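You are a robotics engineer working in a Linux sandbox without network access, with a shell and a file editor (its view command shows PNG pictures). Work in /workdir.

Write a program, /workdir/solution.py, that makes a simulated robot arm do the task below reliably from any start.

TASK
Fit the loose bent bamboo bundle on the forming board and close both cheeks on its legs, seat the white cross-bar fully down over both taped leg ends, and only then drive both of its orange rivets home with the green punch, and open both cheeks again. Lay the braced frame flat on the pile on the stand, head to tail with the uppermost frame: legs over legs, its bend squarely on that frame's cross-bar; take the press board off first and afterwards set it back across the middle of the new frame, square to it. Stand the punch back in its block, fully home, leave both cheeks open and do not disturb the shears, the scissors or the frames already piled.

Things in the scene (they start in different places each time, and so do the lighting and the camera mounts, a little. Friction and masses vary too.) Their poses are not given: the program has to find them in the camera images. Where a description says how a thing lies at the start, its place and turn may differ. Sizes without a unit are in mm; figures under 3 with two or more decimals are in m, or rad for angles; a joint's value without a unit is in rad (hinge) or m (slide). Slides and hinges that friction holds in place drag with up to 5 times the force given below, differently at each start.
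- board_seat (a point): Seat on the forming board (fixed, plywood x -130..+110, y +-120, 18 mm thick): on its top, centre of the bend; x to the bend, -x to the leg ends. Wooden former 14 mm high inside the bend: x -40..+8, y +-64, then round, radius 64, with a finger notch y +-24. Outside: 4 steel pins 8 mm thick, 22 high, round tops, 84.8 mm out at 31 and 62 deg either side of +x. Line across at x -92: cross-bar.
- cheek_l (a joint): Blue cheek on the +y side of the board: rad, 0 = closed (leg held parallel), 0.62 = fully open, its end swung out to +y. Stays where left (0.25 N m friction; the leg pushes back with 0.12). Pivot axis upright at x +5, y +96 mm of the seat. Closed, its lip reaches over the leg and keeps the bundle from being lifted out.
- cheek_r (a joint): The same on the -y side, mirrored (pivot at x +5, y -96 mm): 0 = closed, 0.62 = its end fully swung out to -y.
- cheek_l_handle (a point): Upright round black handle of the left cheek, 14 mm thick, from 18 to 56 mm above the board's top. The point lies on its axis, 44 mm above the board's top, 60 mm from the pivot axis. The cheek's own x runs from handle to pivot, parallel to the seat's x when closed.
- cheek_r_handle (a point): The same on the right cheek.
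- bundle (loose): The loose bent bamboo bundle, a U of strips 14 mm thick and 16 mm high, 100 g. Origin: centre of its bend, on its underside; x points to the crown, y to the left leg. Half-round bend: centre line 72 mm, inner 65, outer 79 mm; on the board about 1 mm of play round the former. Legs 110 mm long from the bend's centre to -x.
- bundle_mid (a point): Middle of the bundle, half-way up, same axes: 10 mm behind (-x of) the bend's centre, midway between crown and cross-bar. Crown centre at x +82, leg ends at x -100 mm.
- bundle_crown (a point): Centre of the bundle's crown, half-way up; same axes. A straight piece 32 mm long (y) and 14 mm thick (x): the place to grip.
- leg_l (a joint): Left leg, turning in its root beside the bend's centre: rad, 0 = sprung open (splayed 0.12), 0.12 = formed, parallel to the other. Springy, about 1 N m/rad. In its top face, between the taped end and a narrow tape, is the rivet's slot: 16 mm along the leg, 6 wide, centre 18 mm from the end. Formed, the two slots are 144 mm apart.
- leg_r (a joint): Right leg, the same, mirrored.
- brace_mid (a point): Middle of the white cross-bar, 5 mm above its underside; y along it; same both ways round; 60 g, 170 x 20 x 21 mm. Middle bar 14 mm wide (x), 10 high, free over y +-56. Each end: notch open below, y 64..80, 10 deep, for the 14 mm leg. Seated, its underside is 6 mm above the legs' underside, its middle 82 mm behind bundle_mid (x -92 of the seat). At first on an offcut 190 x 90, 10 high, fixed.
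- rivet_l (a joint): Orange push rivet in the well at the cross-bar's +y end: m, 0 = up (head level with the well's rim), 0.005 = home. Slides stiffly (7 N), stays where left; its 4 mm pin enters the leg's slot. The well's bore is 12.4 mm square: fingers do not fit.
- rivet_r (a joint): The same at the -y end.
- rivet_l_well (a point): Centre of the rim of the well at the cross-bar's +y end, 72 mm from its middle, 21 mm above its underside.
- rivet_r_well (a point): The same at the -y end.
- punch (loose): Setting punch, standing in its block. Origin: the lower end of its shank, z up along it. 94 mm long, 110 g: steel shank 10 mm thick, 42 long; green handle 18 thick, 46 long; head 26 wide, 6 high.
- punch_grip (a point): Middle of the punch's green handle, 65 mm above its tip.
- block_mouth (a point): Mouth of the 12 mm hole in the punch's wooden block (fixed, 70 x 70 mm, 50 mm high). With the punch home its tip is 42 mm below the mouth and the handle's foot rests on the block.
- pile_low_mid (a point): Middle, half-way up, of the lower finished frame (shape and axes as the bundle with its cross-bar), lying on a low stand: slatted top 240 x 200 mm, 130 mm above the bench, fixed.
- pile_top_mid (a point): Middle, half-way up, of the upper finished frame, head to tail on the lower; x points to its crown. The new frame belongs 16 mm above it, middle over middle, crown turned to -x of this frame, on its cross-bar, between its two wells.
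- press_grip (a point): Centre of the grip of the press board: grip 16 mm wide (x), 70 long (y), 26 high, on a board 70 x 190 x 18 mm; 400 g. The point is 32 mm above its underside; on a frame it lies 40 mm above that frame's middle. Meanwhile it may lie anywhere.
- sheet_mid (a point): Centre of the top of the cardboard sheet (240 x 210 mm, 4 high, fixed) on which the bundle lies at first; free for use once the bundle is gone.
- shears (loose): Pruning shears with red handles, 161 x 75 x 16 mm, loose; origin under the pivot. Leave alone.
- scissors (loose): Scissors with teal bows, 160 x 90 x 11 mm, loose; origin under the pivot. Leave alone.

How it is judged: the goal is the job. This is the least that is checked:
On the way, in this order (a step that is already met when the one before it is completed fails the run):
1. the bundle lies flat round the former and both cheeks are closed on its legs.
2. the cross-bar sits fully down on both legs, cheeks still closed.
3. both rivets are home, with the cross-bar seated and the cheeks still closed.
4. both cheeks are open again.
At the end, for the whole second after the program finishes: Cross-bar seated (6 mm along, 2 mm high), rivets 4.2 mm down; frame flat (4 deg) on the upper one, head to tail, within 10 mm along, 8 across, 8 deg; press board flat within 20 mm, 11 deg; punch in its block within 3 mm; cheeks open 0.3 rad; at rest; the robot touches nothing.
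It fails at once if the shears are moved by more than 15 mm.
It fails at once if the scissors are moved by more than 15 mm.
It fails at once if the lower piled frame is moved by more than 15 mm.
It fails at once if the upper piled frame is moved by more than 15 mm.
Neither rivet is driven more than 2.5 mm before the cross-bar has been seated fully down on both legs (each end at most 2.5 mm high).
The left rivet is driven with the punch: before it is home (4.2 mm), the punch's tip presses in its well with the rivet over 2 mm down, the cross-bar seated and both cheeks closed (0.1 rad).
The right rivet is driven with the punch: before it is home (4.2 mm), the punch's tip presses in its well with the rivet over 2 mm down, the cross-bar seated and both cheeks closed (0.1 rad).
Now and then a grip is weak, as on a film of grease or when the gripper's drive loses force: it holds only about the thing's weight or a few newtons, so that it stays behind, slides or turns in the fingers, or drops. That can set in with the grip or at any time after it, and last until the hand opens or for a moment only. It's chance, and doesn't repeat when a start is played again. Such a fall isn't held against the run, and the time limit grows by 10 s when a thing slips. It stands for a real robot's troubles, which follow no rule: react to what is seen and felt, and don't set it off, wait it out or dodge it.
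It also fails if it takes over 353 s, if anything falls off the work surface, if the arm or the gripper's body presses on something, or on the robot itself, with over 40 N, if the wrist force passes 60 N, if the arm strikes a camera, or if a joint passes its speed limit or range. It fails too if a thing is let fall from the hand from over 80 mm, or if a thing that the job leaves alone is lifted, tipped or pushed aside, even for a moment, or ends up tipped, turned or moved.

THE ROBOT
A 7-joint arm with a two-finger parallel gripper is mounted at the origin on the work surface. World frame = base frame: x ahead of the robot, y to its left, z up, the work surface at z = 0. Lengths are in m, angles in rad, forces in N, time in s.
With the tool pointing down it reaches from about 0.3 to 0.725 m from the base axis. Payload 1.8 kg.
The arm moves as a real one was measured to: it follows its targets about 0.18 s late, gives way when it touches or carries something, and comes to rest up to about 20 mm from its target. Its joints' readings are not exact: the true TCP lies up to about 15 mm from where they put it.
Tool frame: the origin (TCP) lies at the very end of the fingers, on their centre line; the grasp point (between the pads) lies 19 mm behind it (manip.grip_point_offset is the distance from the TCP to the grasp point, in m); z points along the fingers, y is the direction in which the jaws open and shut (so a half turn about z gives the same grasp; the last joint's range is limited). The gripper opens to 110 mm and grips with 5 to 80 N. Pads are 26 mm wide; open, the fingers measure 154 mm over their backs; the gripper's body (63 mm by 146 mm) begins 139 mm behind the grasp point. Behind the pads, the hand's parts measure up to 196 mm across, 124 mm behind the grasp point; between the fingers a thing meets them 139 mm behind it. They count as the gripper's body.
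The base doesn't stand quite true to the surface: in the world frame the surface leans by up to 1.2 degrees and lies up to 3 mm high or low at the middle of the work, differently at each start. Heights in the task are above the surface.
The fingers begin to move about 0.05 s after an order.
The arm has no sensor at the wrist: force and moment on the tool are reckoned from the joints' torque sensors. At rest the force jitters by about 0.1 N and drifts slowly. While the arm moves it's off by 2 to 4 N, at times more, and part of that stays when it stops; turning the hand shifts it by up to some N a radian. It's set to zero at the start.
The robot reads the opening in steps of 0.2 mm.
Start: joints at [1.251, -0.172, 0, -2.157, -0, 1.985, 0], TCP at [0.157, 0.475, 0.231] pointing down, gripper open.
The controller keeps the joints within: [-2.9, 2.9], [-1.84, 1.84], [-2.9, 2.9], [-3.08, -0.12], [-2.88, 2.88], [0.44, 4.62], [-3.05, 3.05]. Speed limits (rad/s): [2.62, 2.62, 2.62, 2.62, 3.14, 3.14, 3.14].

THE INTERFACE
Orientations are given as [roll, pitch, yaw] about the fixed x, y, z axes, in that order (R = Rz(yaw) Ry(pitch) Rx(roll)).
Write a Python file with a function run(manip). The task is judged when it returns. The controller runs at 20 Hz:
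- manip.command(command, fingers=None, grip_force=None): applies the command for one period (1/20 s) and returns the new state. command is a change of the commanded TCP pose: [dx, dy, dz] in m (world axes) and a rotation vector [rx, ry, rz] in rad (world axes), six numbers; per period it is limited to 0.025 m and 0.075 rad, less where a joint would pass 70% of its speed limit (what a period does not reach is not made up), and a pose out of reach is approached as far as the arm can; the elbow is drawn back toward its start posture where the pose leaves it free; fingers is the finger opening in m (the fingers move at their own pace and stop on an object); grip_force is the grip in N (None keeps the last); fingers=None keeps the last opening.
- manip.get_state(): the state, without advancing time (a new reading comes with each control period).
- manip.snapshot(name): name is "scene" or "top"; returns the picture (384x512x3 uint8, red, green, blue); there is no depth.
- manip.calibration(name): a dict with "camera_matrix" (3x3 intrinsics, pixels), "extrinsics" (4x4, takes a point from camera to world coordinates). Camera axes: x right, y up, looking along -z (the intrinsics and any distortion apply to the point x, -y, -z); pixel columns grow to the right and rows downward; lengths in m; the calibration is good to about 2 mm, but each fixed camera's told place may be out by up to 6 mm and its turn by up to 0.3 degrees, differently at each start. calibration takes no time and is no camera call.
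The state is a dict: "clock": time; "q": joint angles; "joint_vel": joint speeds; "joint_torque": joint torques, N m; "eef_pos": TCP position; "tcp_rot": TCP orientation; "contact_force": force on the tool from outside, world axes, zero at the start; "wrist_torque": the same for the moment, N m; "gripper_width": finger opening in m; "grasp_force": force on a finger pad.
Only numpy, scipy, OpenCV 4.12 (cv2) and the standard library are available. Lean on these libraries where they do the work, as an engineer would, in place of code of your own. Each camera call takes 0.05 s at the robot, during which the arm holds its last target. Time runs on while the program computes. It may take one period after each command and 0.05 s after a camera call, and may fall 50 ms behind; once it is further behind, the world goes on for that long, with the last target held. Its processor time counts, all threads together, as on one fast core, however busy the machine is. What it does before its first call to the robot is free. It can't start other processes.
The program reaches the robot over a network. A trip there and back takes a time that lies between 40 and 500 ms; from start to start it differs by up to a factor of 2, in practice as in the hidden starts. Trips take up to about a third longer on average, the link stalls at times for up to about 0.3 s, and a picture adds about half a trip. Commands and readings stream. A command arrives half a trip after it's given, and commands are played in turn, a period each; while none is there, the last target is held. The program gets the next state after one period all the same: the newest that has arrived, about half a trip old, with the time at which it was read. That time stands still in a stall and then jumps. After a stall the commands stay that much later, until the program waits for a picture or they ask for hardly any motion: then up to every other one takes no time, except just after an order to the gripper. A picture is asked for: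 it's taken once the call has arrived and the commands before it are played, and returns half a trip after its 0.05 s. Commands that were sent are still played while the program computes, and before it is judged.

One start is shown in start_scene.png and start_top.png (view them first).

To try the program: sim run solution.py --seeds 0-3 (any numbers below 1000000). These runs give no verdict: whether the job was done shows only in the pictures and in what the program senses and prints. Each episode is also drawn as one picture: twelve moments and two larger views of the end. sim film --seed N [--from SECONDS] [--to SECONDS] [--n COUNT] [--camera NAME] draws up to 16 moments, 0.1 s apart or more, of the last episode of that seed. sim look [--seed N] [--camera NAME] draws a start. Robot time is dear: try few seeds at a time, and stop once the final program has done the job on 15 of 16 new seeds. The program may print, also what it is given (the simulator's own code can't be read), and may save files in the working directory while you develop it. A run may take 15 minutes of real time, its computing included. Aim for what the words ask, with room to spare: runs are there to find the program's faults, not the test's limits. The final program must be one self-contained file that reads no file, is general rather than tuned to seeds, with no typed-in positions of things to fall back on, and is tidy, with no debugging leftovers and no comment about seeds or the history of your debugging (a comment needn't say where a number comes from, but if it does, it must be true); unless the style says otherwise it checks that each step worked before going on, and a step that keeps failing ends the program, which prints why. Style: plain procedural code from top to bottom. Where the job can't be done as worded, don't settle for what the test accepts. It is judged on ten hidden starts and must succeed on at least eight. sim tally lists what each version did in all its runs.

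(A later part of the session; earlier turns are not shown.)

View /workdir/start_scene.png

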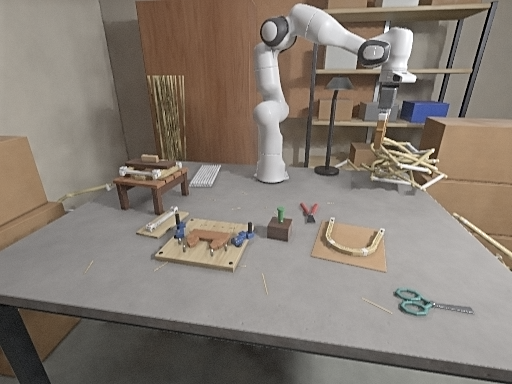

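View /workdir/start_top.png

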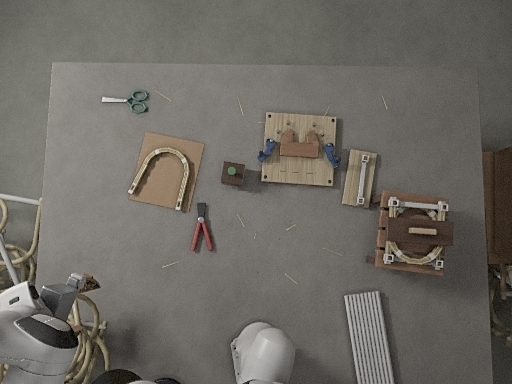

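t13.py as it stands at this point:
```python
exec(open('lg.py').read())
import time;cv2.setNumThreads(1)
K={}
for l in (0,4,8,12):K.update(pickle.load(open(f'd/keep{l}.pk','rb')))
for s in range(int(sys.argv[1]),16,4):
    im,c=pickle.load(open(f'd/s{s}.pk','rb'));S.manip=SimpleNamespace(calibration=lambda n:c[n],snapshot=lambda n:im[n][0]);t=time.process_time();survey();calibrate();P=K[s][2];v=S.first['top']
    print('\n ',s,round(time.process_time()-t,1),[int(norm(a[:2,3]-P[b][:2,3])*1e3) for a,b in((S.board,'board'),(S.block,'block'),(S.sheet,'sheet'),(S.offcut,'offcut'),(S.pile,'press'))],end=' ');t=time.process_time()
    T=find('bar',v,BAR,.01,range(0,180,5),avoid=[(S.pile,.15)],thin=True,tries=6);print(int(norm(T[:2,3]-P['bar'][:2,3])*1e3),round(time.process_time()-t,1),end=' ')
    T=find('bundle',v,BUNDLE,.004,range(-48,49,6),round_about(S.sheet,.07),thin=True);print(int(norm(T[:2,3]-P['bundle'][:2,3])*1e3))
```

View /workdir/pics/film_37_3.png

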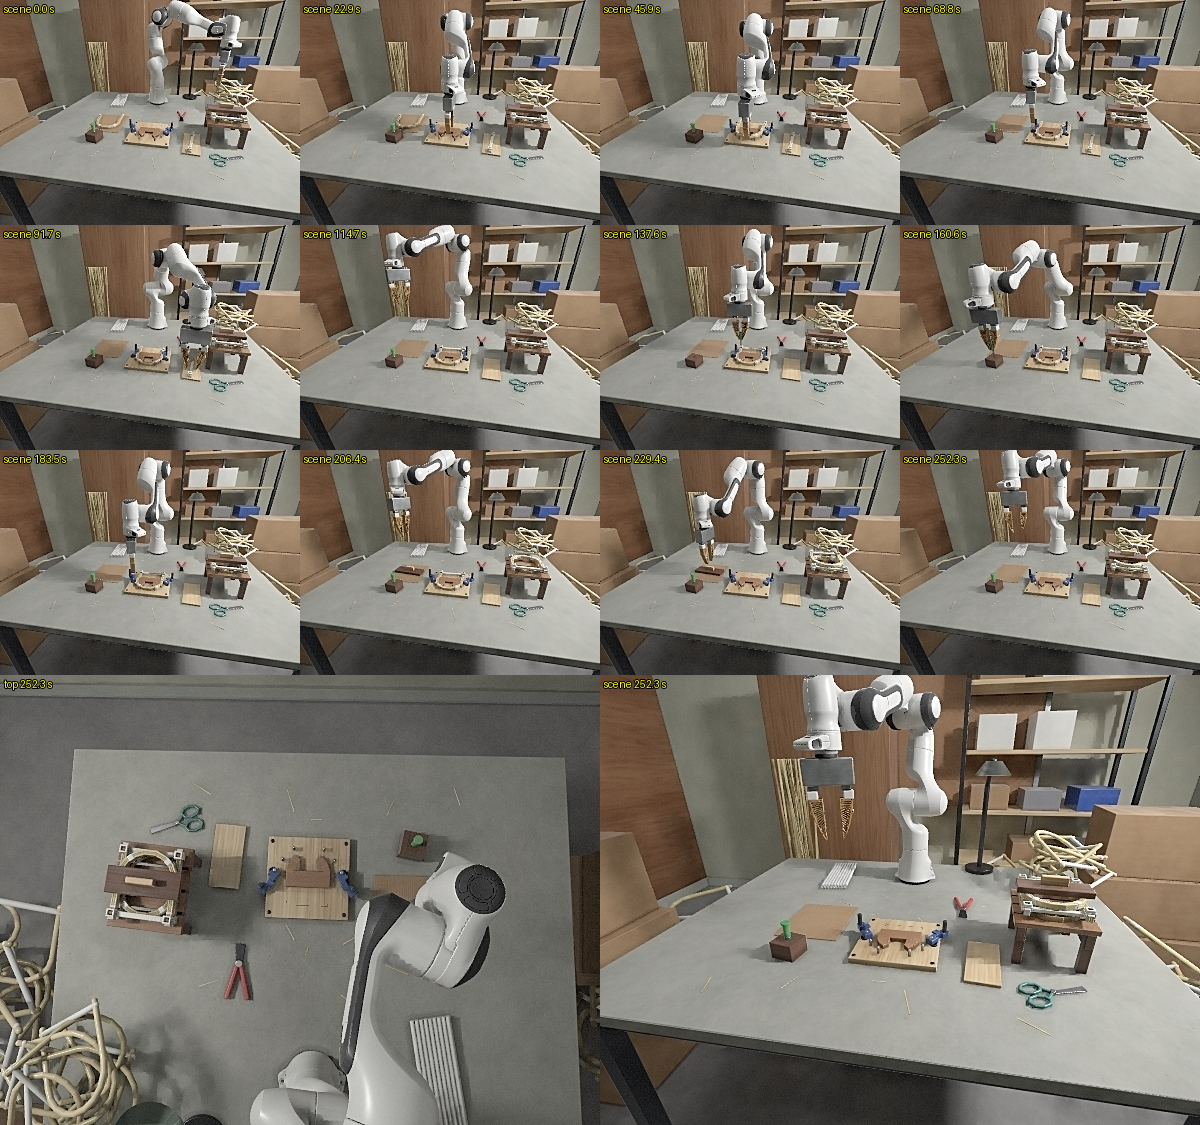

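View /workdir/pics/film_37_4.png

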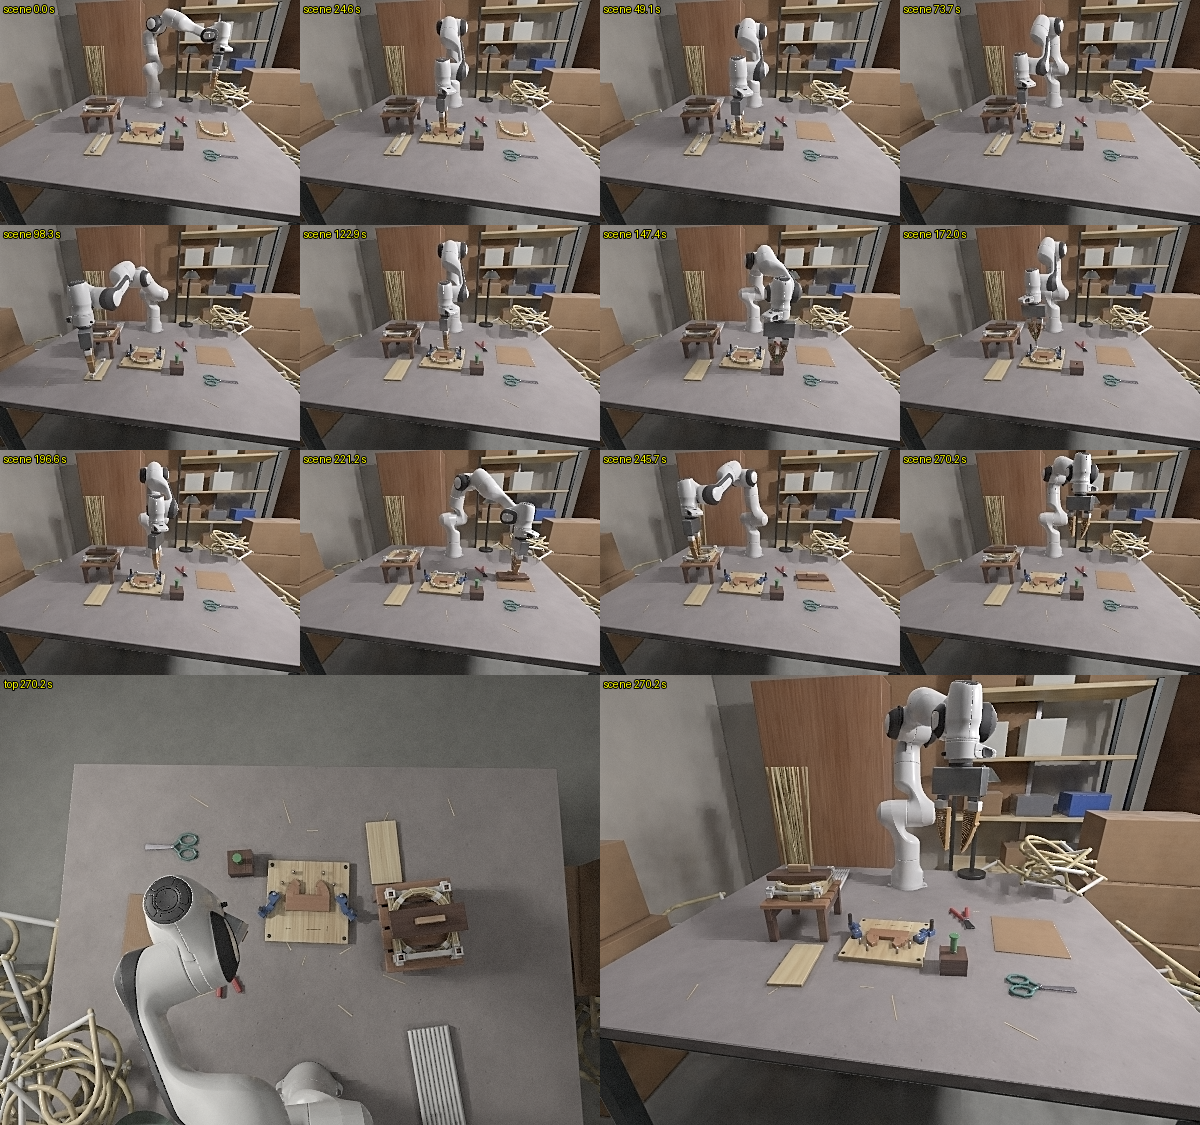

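```bash
cd /workdir && export OMP_NUM_THREADS=1 OPENBLAS_NUM_THREADS=1; cat > u6.py <<'E'
exec(open('lg.py').read())
K={}
for l in (0,4,8,12):K.update(pickle.load(open(f'd/keep{l}.pk','rb')))
def dist(P,p):return int(norm(np.maximum(abs(apply(inverse(P),p)[:2])-[.12,.1],0))*1e3)
for s in range(16):
    P=K[s][2];w=sorted([apply(P['bar'],[0,k*.072,0]) for k in(1,-1)],key=norm);pile=P['press']
    ch=[(P['board']@cheek_frame(k,.62)@pose(-.06,k*.025))[:3,3] for k in (1,-1)]
    print(s,'wells r',[round(norm(p[:2]),2) for p in w],'to stand',[dist(pile,p) for p in w],dist(pile,P['bar'][:3,3]),'cheek-stand',min(dist(pile,p) for p in ch),'cheek-block',int(min(norm((p-P['block'][:3,3])[:2]) for p in ch)*1e3),'block r',round(norm(P['block'][:2,3]),2),'pile',pile[:2,3],round(heading(pile),2),'bar',P['bar'][:2,3],round(heading(P['bar']),2),'board',P['board'][:2,3])
for tag in (32752,34485,33552):
    log,ims=load(tag);t=np.array([l[2]['clock'] for l in log]);T=np.array([l[0][:3,3] for l in log]);P=np.array([l[3][:3,3] for l in log]);F=np.array([l[2]['contact_force'] for l in log])
    v=np.diff(T,axis=0)/.05;i=0
    while i<len(v):
        j=i
        while j<len(v) and v[j,2]<-.003 and norm(v[j,:2])<.0012 and abs(v[j,2]-v[i,2])<.002:j+=1
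        if j-i>=10 and v[i,2]>-.03:
            r=T[i,:2]/norm(T[i,:2]);n=np.array([-r[1],r[0]]);e=(P-T[i])[:,:2]*1e3
            ks=range(i+2,min(j+8,i+40),4)
            print(tag,round(t[i]),'r %.2f v %.0f'%(norm(T[i,:2]),v[i,2]*1e3),'rad',np.round([e[k:k+4].mean(0)@r for k in ks],1),'tan',np.round([e[k:k+4].mean(0)@n for k in ks],1))
        i=j+1
E
python3 u6.py
```

```text
0 wells r [np.float64(0.56), np.float64(0.71)] to stand [489, 532] 508 cheek-stand 182 cheek-block 123 block r 0.62 pile [ 0.44 -0.42] -0.09 bar [0.61 0.17] 1.76 board [ 0.69 -0.03]
1 wells r [np.float64(0.57), np.float64(0.72)] to stand [440, 523] 478 cheek-stand 139 cheek-block 146 block r 0.67 pile [0.33 0.28] 0.04 bar [ 0.58 -0.28] 1.23 board [ 0.58 -0.07]
2 wells r [np.float64(0.59), np.float64(0.73)] to stand [100, 148] 109 cheek-stand 167 cheek-block 183 block r 0.67 pile [ 0.39 -0.48] -0.26 bar [ 0.58 -0.32] 1.41 board [ 0.51 -0.08]
3 wells r [np.float64(0.61), np.float64(0.73)] to stand [56, 107] 63 cheek-stand 158 cheek-block 194 block r 0.71 pile [0.5  0.44] -0.12 bar [0.62 0.26] 1.38 board [0.57 0.02]
4 wells r [np.float64(0.64), np.float64(0.77)] to stand [42, 186] 114 cheek-stand 36 cheek-block 131 block r 0.66 pile [ 0.44 -0.28] 0.11 bar [ 0.67 -0.21] 1.63 board [0.53 0.01]
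5 wells r [np.float64(0.59), np.float64(0.73)] to stand [56, 198] 127 cheek-stand 139 cheek-block 112 block r 0.68 pile [0.35 0.3 ] -0.07 bar [0.6  0.29] 1.69 board [0.63 0.04]
6 wells r [np.float64(0.49), np.float64(0.63)] to stand [86, 61] 72 cheek-stand 158 cheek-block 143 block r 0.71 pile [ 0.44 -0.41] -0.0 bar [ 0.51 -0.24] 1.37 board [ 0.58 -0.01]
7 wells r [np.float64(0.52), np.float64(0.66)] to stand [147, 180] 148 cheek-stand 232 cheek-block 100 block r 0.68 pile [0.43 0.39] -0.1 bar [0.58 0.14] 1.58 board [ 0.67 -0.08]
8 wells r [np.float64(0.58), np.float64(0.72)] to stand [524, 535] 529 cheek-stand 68 cheek-block 217 block r 0.72 pile [ 0.44 -0.44] -0.17 bar [0.63 0.17] 1.47 board [ 0.48 -0.12]
9 wells r [np.float64(0.57), np.float64(0.7)] to stand [506, 520] 513 cheek-stand 136 cheek-block 158 block r 0.71 pile [0.48 0.5 ] 0.35 bar [ 0.63 -0.1 ] 1.82 board [0.51 0.1 ]
10 wells r [np.float64(0.54), np.float64(0.68)] to stand [195, 233] 214 cheek-stand 274 cheek-block 100 block r 0.71 pile [ 0.47 -0.43] -0.22 bar [ 0.6  -0.13] 1.62 board [0.62 0.08]
11 wells r [np.float64(0.61), np.float64(0.73)] to stand [77, 220] 148 cheek-stand 138 cheek-block 81 block r 0.56 pile [ 0.34 -0.28] -0.01 bar [ 0.6  -0.29] 1.71 board [ 0.62 -0.08]
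12 wells r [np.float64(0.58), np.float64(0.72)] to stand [201, 217] 208 cheek-stand 269 cheek-block 93 block r 0.69 pile [0.52 0.46] 0.11 bar [0.63 0.16] 1.59 board [ 0.64 -0.05]
13 wells r [np.float64(0.57), np.float64(0.72)] to stand [87, 168] 113 cheek-stand 143 cheek-block 118 block r 0.59 pile [0.42 0.37] -0.14 bar [0.62 0.19] 1.82 board [ 0.48 -0.04]
14 wells r [np.float64(0.6), np.float64(0.72)] to stand [83, 193] 130 cheek-stand 172 cheek-block 110 block r 0.67 pile [0.37 0.42] 0.21 bar [0.61 0.25] 1.39 board [0.57 0.02]
15 wells r [np.float64(0.57), np.float64(0.71)] to stand [91, 120] 102 cheek-stand 147 cheek-block 248 block r 0.7 pile [ 0.43 -0.43] -0.29 bar [ 0.58 -0.26] 1.43 board [ 0.52 -0.04]
32752 23 r 0.56 v -14 rad [-0.4  0.2  0.2 -0.2  0.3  0.5  0.7] tan [0.1 0.1 0.1 0.1 0.4 0.6 0.6]
32752 32 r 0.60 v -16 rad [ 0.5  0.1 -0.4 -0.6 -0.5] tan [0.6 0.5 0.3 0.2 0.2]
32752 43 r 0.64 v -19 rad [ 0.4  0.1 -0.5 -0.3] tan [-0.1  0.   0.1  0.2]
32752 50 r 0.65 v -18 rad [-0.5 -0.5 -0.6 -0.6 -0.8 -0.6 -0.3 -0.3] tan [-0.4 -0.3 -0.3 -0.2 -0.2 -0.2 -0.1 -0.1]
32752 80 r 0.62 v -18 rad [-0.6  0.2  0.3 -0.1  0.2] tan [-1.  -1.1 -1.  -0.8 -0.8]
32752 103 r 0.48 v -17 rad [ 0.1  0.1 -0.4 -1.3 -1.9] tan [-0.  -0.  -0.  -0.  -0.1]
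32752 104 r 0.48 v -15 rad [-1.8 -2.3 -2.5 -2.7 -1.8 -1.5] tan [-0.1 -0.1 -0.2 -0.2  0.3  0.4]
32752 108 r 0.48 v -20 rad [-2.1 -2.8 -2.8 -3.4 -3.9 -3.9 -3.8 -3.9] tan [-0.2 -0.7 -0.7 -0.9 -1.  -1.  -1.  -1. ]
32752 119 r 0.72 v -18 rad [1.  2.2 3.  2.8 2.6] tan [-1.  -0.9 -0.7 -0.6 -0.6]
32752 137 r 0.48 v -8 rad [ 0.  -0.1 -0.3 -0.5  0.1  0.5] tan [-0.1 -0.1 -0.1 -0.   0.   0.1]
32752 148 r 0.49 v -8 rad [-0.2 -0.2 -0.1 -0.3  0.4  0.8  1.1] tan [-0.2 -0.1  0.2 -0.1  0.1  0.1  0.1]
32752 159 r 0.72 v -19 rad [-0.3 -0.5 -0.7 -1.4 -2.1 -1.4 -0.9] tan [-0.  -0.1 -0.  -0.  -0.1  0.1  0.3]
32752 165 r 0.72 v -19 rad [-0.4 -1.  -1.7 -1.8] tan [-0.2 -0.3 -0.3 -0.3]
32752 165 r 0.72 v -20 rad [-2.1 -2.3 -2.2 -2.2 -2.1 -2.1] tan [-0.4 -0.4 -0.4 -0.4 -0.4 -0.4]
32752 198 r 0.53 v -20 rad [-0.1 -0.3 -1.1 -2.3 -3.2 -3.5] tan [-0.2 -0.2 -0.3 -0.2 -0.   0. ]
32752 219 r 0.73 v -18 rad [ 0.1 -0.7 -1.4 -2.  -3.1 -3.8 -4.5] tan [0.2 0.2 0.1 0.1 0.3 0.3 0.3]
32752 242 r 0.67 v -20 rad [ 0.  -0.7 -1.3 -2.  -2.8 -3.3 -3.9 -4.1 -3.9 -3.6] tan [ 0.  -0.1 -0.1 -0.2 -0.3 -0.3 -0.2 -0.2 -0.1 -0.2]
34485 22 r 0.52 v -14 rad [-0.1 -0.3  0.1  0.6  0.7] tan [-0.6 -0.5 -0.4 -0.  -0.1]
34485 31 r 0.67 v -15 rad [0.1 0.8 0.8 0.3 0.1] tan [-0.8 -0.6 -0.5 -0.3 -0.4]
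34485 32 r 0.67 v -11 rad [0.1 0.2 0.2 0.2 0.2] tan [-0.3 -0.4 -0.4 -0.4 -0.4]
34485 89 r 0.78 v -17 rad [2.2 2.2 2.2 3.  3.1] tan [-0.8 -0.6 -0.5 -0.6 -0.7]
34485 111 r 0.45 v -17 rad [-0.2 -0.4 -0.6 -1.1 -1.3 -0.8] tan [-0.1 -0.1 -0.1  0.1  0.2  0.3]
34485 121 r 0.45 v -14 rad [-0.2 -0.7 -1.2 -1.7 -2.3 -2.5] tan [-0.  -0.  -0.1 -0.1 -0.  -0. ]
34485 126 r 0.45 v -20 rad [-1.3 -2.3 -2.5 -3.1 -3.8 -4.5 -4.2 -4.1] tan [ 0.3  0.1 -0.  -0.2 -0.5 -0.8 -0.9 -0.9]
34485 155 r 0.45 v -8 rad [-0.1 -0.3 -0.3 -0.1  0.1  0.1  0.1  0.1  0.1] tan [-0.2 -0.2 -0.2 -0.  -0.  -0.  -0.  -0.  -0. ]
34485 166 r 0.45 v -8 rad [-0.1 -0.3 -0.3 -0.2 -0.1] tan [-0.   0.   0.2  0.3  0.2]
34485 175 r 0.45 v -8 rad [-0.  -0.2 -0.2 -0.   0.3  0.5] tan [0.3 0.2 0.2 0.2 0.2 0.1]
34485 187 r 0.67 v -21 rad [-0.4 -0.7 -0.8 -1.5 -2.1] tan [0.1 0.1 0.1 0.2 0.3]
34485 188 r 0.67 v -17 rad [-1.6 -1.5 -1.5 -1.6 -1.5 -1.6] tan [0.3 0.3 0.3 0.3 0.3 0.4]
34485 223 r 0.61 v -20 rad [ 0.2 -0.3 -0.7 -1.7] tan [-0.  -0.1 -0.1 -0.2]
34485 223 r 0.61 v -16 rad [-1.2 -2.5 -3.8 -5.  -5.9 -6.4 -6.9 -6.8 -6.2] tan [-0.3 -0.2 -0.   0.1  0.2  0.2  0.2  0.3  0.4]
34485 242 r 0.60 v -18 rad [-0.1 -0.7 -1.4 -2.3 -2.8] tan [ 0.1  0.   0.1 -0.2 -0.3]
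34485 243 r 0.60 v -16 rad [-2.1 -2.6 -3.  -3.  -2.6 -2.3] tan [-0.1 -0.2 -0.2 -0.3 -0.4 -0.6]
34485 261 r 0.54 v -20 rad [ 0.5  0.3 -0.4 -1.1 -1.4] tan [0.3 0.2 0.2 0.1 0.1]
34485 262 r 0.54 v -18 rad [-1.6 -1.3 -1.1 -1.1 -1.1] tan [0.2 0.6 0.9 0.9 0.9]
33552 22 r 0.51 v -15 rad [0.1 0.7 0.9 0.6] tan [-0.8 -0.4 -0.3 -0.4]
33552 32 r 0.56 v -14 rad [-0.1  0.8  1.3  1.2  1.5  1.6] tan [-1.2 -0.6 -0.6 -0.5 -0.1  0. ]
33552 57 r 0.59 v -22 rad [ 0.  -0.2 -0.8 -1.4 -1.4] tan [-0.3 -0.4 -0.5 -0.4 -0.3]
33552 89 r 0.73 v -16 rad [ 1.2  0.9  0.4 -0.6 -1.7 -1.8 -1.7] tan [-0.7 -0.6 -0.4 -0.2 -0.2 -0.3 -0.2]
33552 114 r 0.43 v -20 rad [-1.1 -1.5 -2.  -2.8 -3.7 -3.7 -3.7] tan [ 0.1 -0.7 -1.2 -1.5 -1.7 -1.6 -1.7]
33552 140 r 0.42 v -8 rad [ 0.2 -0.8 -1.  -1.1  0.3  0.9  1.7  1.9  1.8] tan [ 2.4  1.2  0.5 -1.  -1.7 -1.  -0.5 -0.5 -0.5]
33552 151 r 0.45 v -8 rad [-0.1 -0.9 -1.4 -1.6 -1.3 -0.2  0.4  0.7  0.8] tan [ 2.3  1.9  0.4 -0.5 -0.9 -0.7 -0.4 -0.5 -0.5]
33552 173 r 0.67 v -19 rad [ 0.3  0.3 -0.2 -0.7 -1.  -1. ] tan [-0.   0.1  0.1  0.  -0.1 -0.1]
33552 174 r 0.67 v -15 rad [-1.  -1.  -0.9 -0.7 -0.7] tan [-0.3 -0.3 -0.2 -0.   0. ]
33552 174 r 0.67 v -13 rad [-0.7 -0.7 -0.6 -0.5 -0.5] tan [-0.1 -0.1 -0.   0.   0.1]
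33552 175 r 0.67 v -16 rad [-0.5 -0.6 -0.7 -0.7 -0.3 -0. ] tan [ 0.   0.  -0.   0.   0.1  0.1]
33552 208 r 0.52 v -20 rad [ 0.5  0.1 -0.5 -1.7 -2.9 -3.7] tan [ 0.1  0.1 -0.2 -0.3 -0.3 -0.3]
33552 208 r 0.52 v -17 rad [-3.  -3.8 -4.3 -4.6] tan [-0.5 -0.5 -0.5 -0.4]
33552 229 r 0.55 v -18 rad [ 0.3 -0.1 -0.6 -1.3 -1.9 -1.5] tan [0.4 0.5 0.4 0.3 0.2 0.2]
33552 230 r 0.55 v -13 rad [-0.7 -0.2  0.4  0.7  0.8] tan [0.1 0.2 0.5 0.6 0.4]
33552 247 r 0.55 v -18 rad [0.5 1.  0.8 0.1] tan [-0.4 -0.3 -0.2 -0.1]
33552 248 r 0.55 v -16 rad [-1.5 -2.  -1.8 -1.1 -0.3 -0.1 -0.1] tan [ 0.  -0.  -0.1  0.   0.1  0.1  0.1]
33552 265 r 0.55 v -18 rad [ 0.8  0.8  0.4 -0.3 -1.2 -1.5] tan [ 0.  -0.   0.1  0.1  0.1  0.1]
33552 266 r 0.55 v -15 rad [-1.1 -1.3 -0.7  0.1  0.5] tan [0.  0.  0.1 0.3 0.4]
33552 284 r 0.55 v -11 rad [-0.2  0.6  1.   1.2  1. ] tan [-0.   0.2  0.3  0.2  0.2]
```

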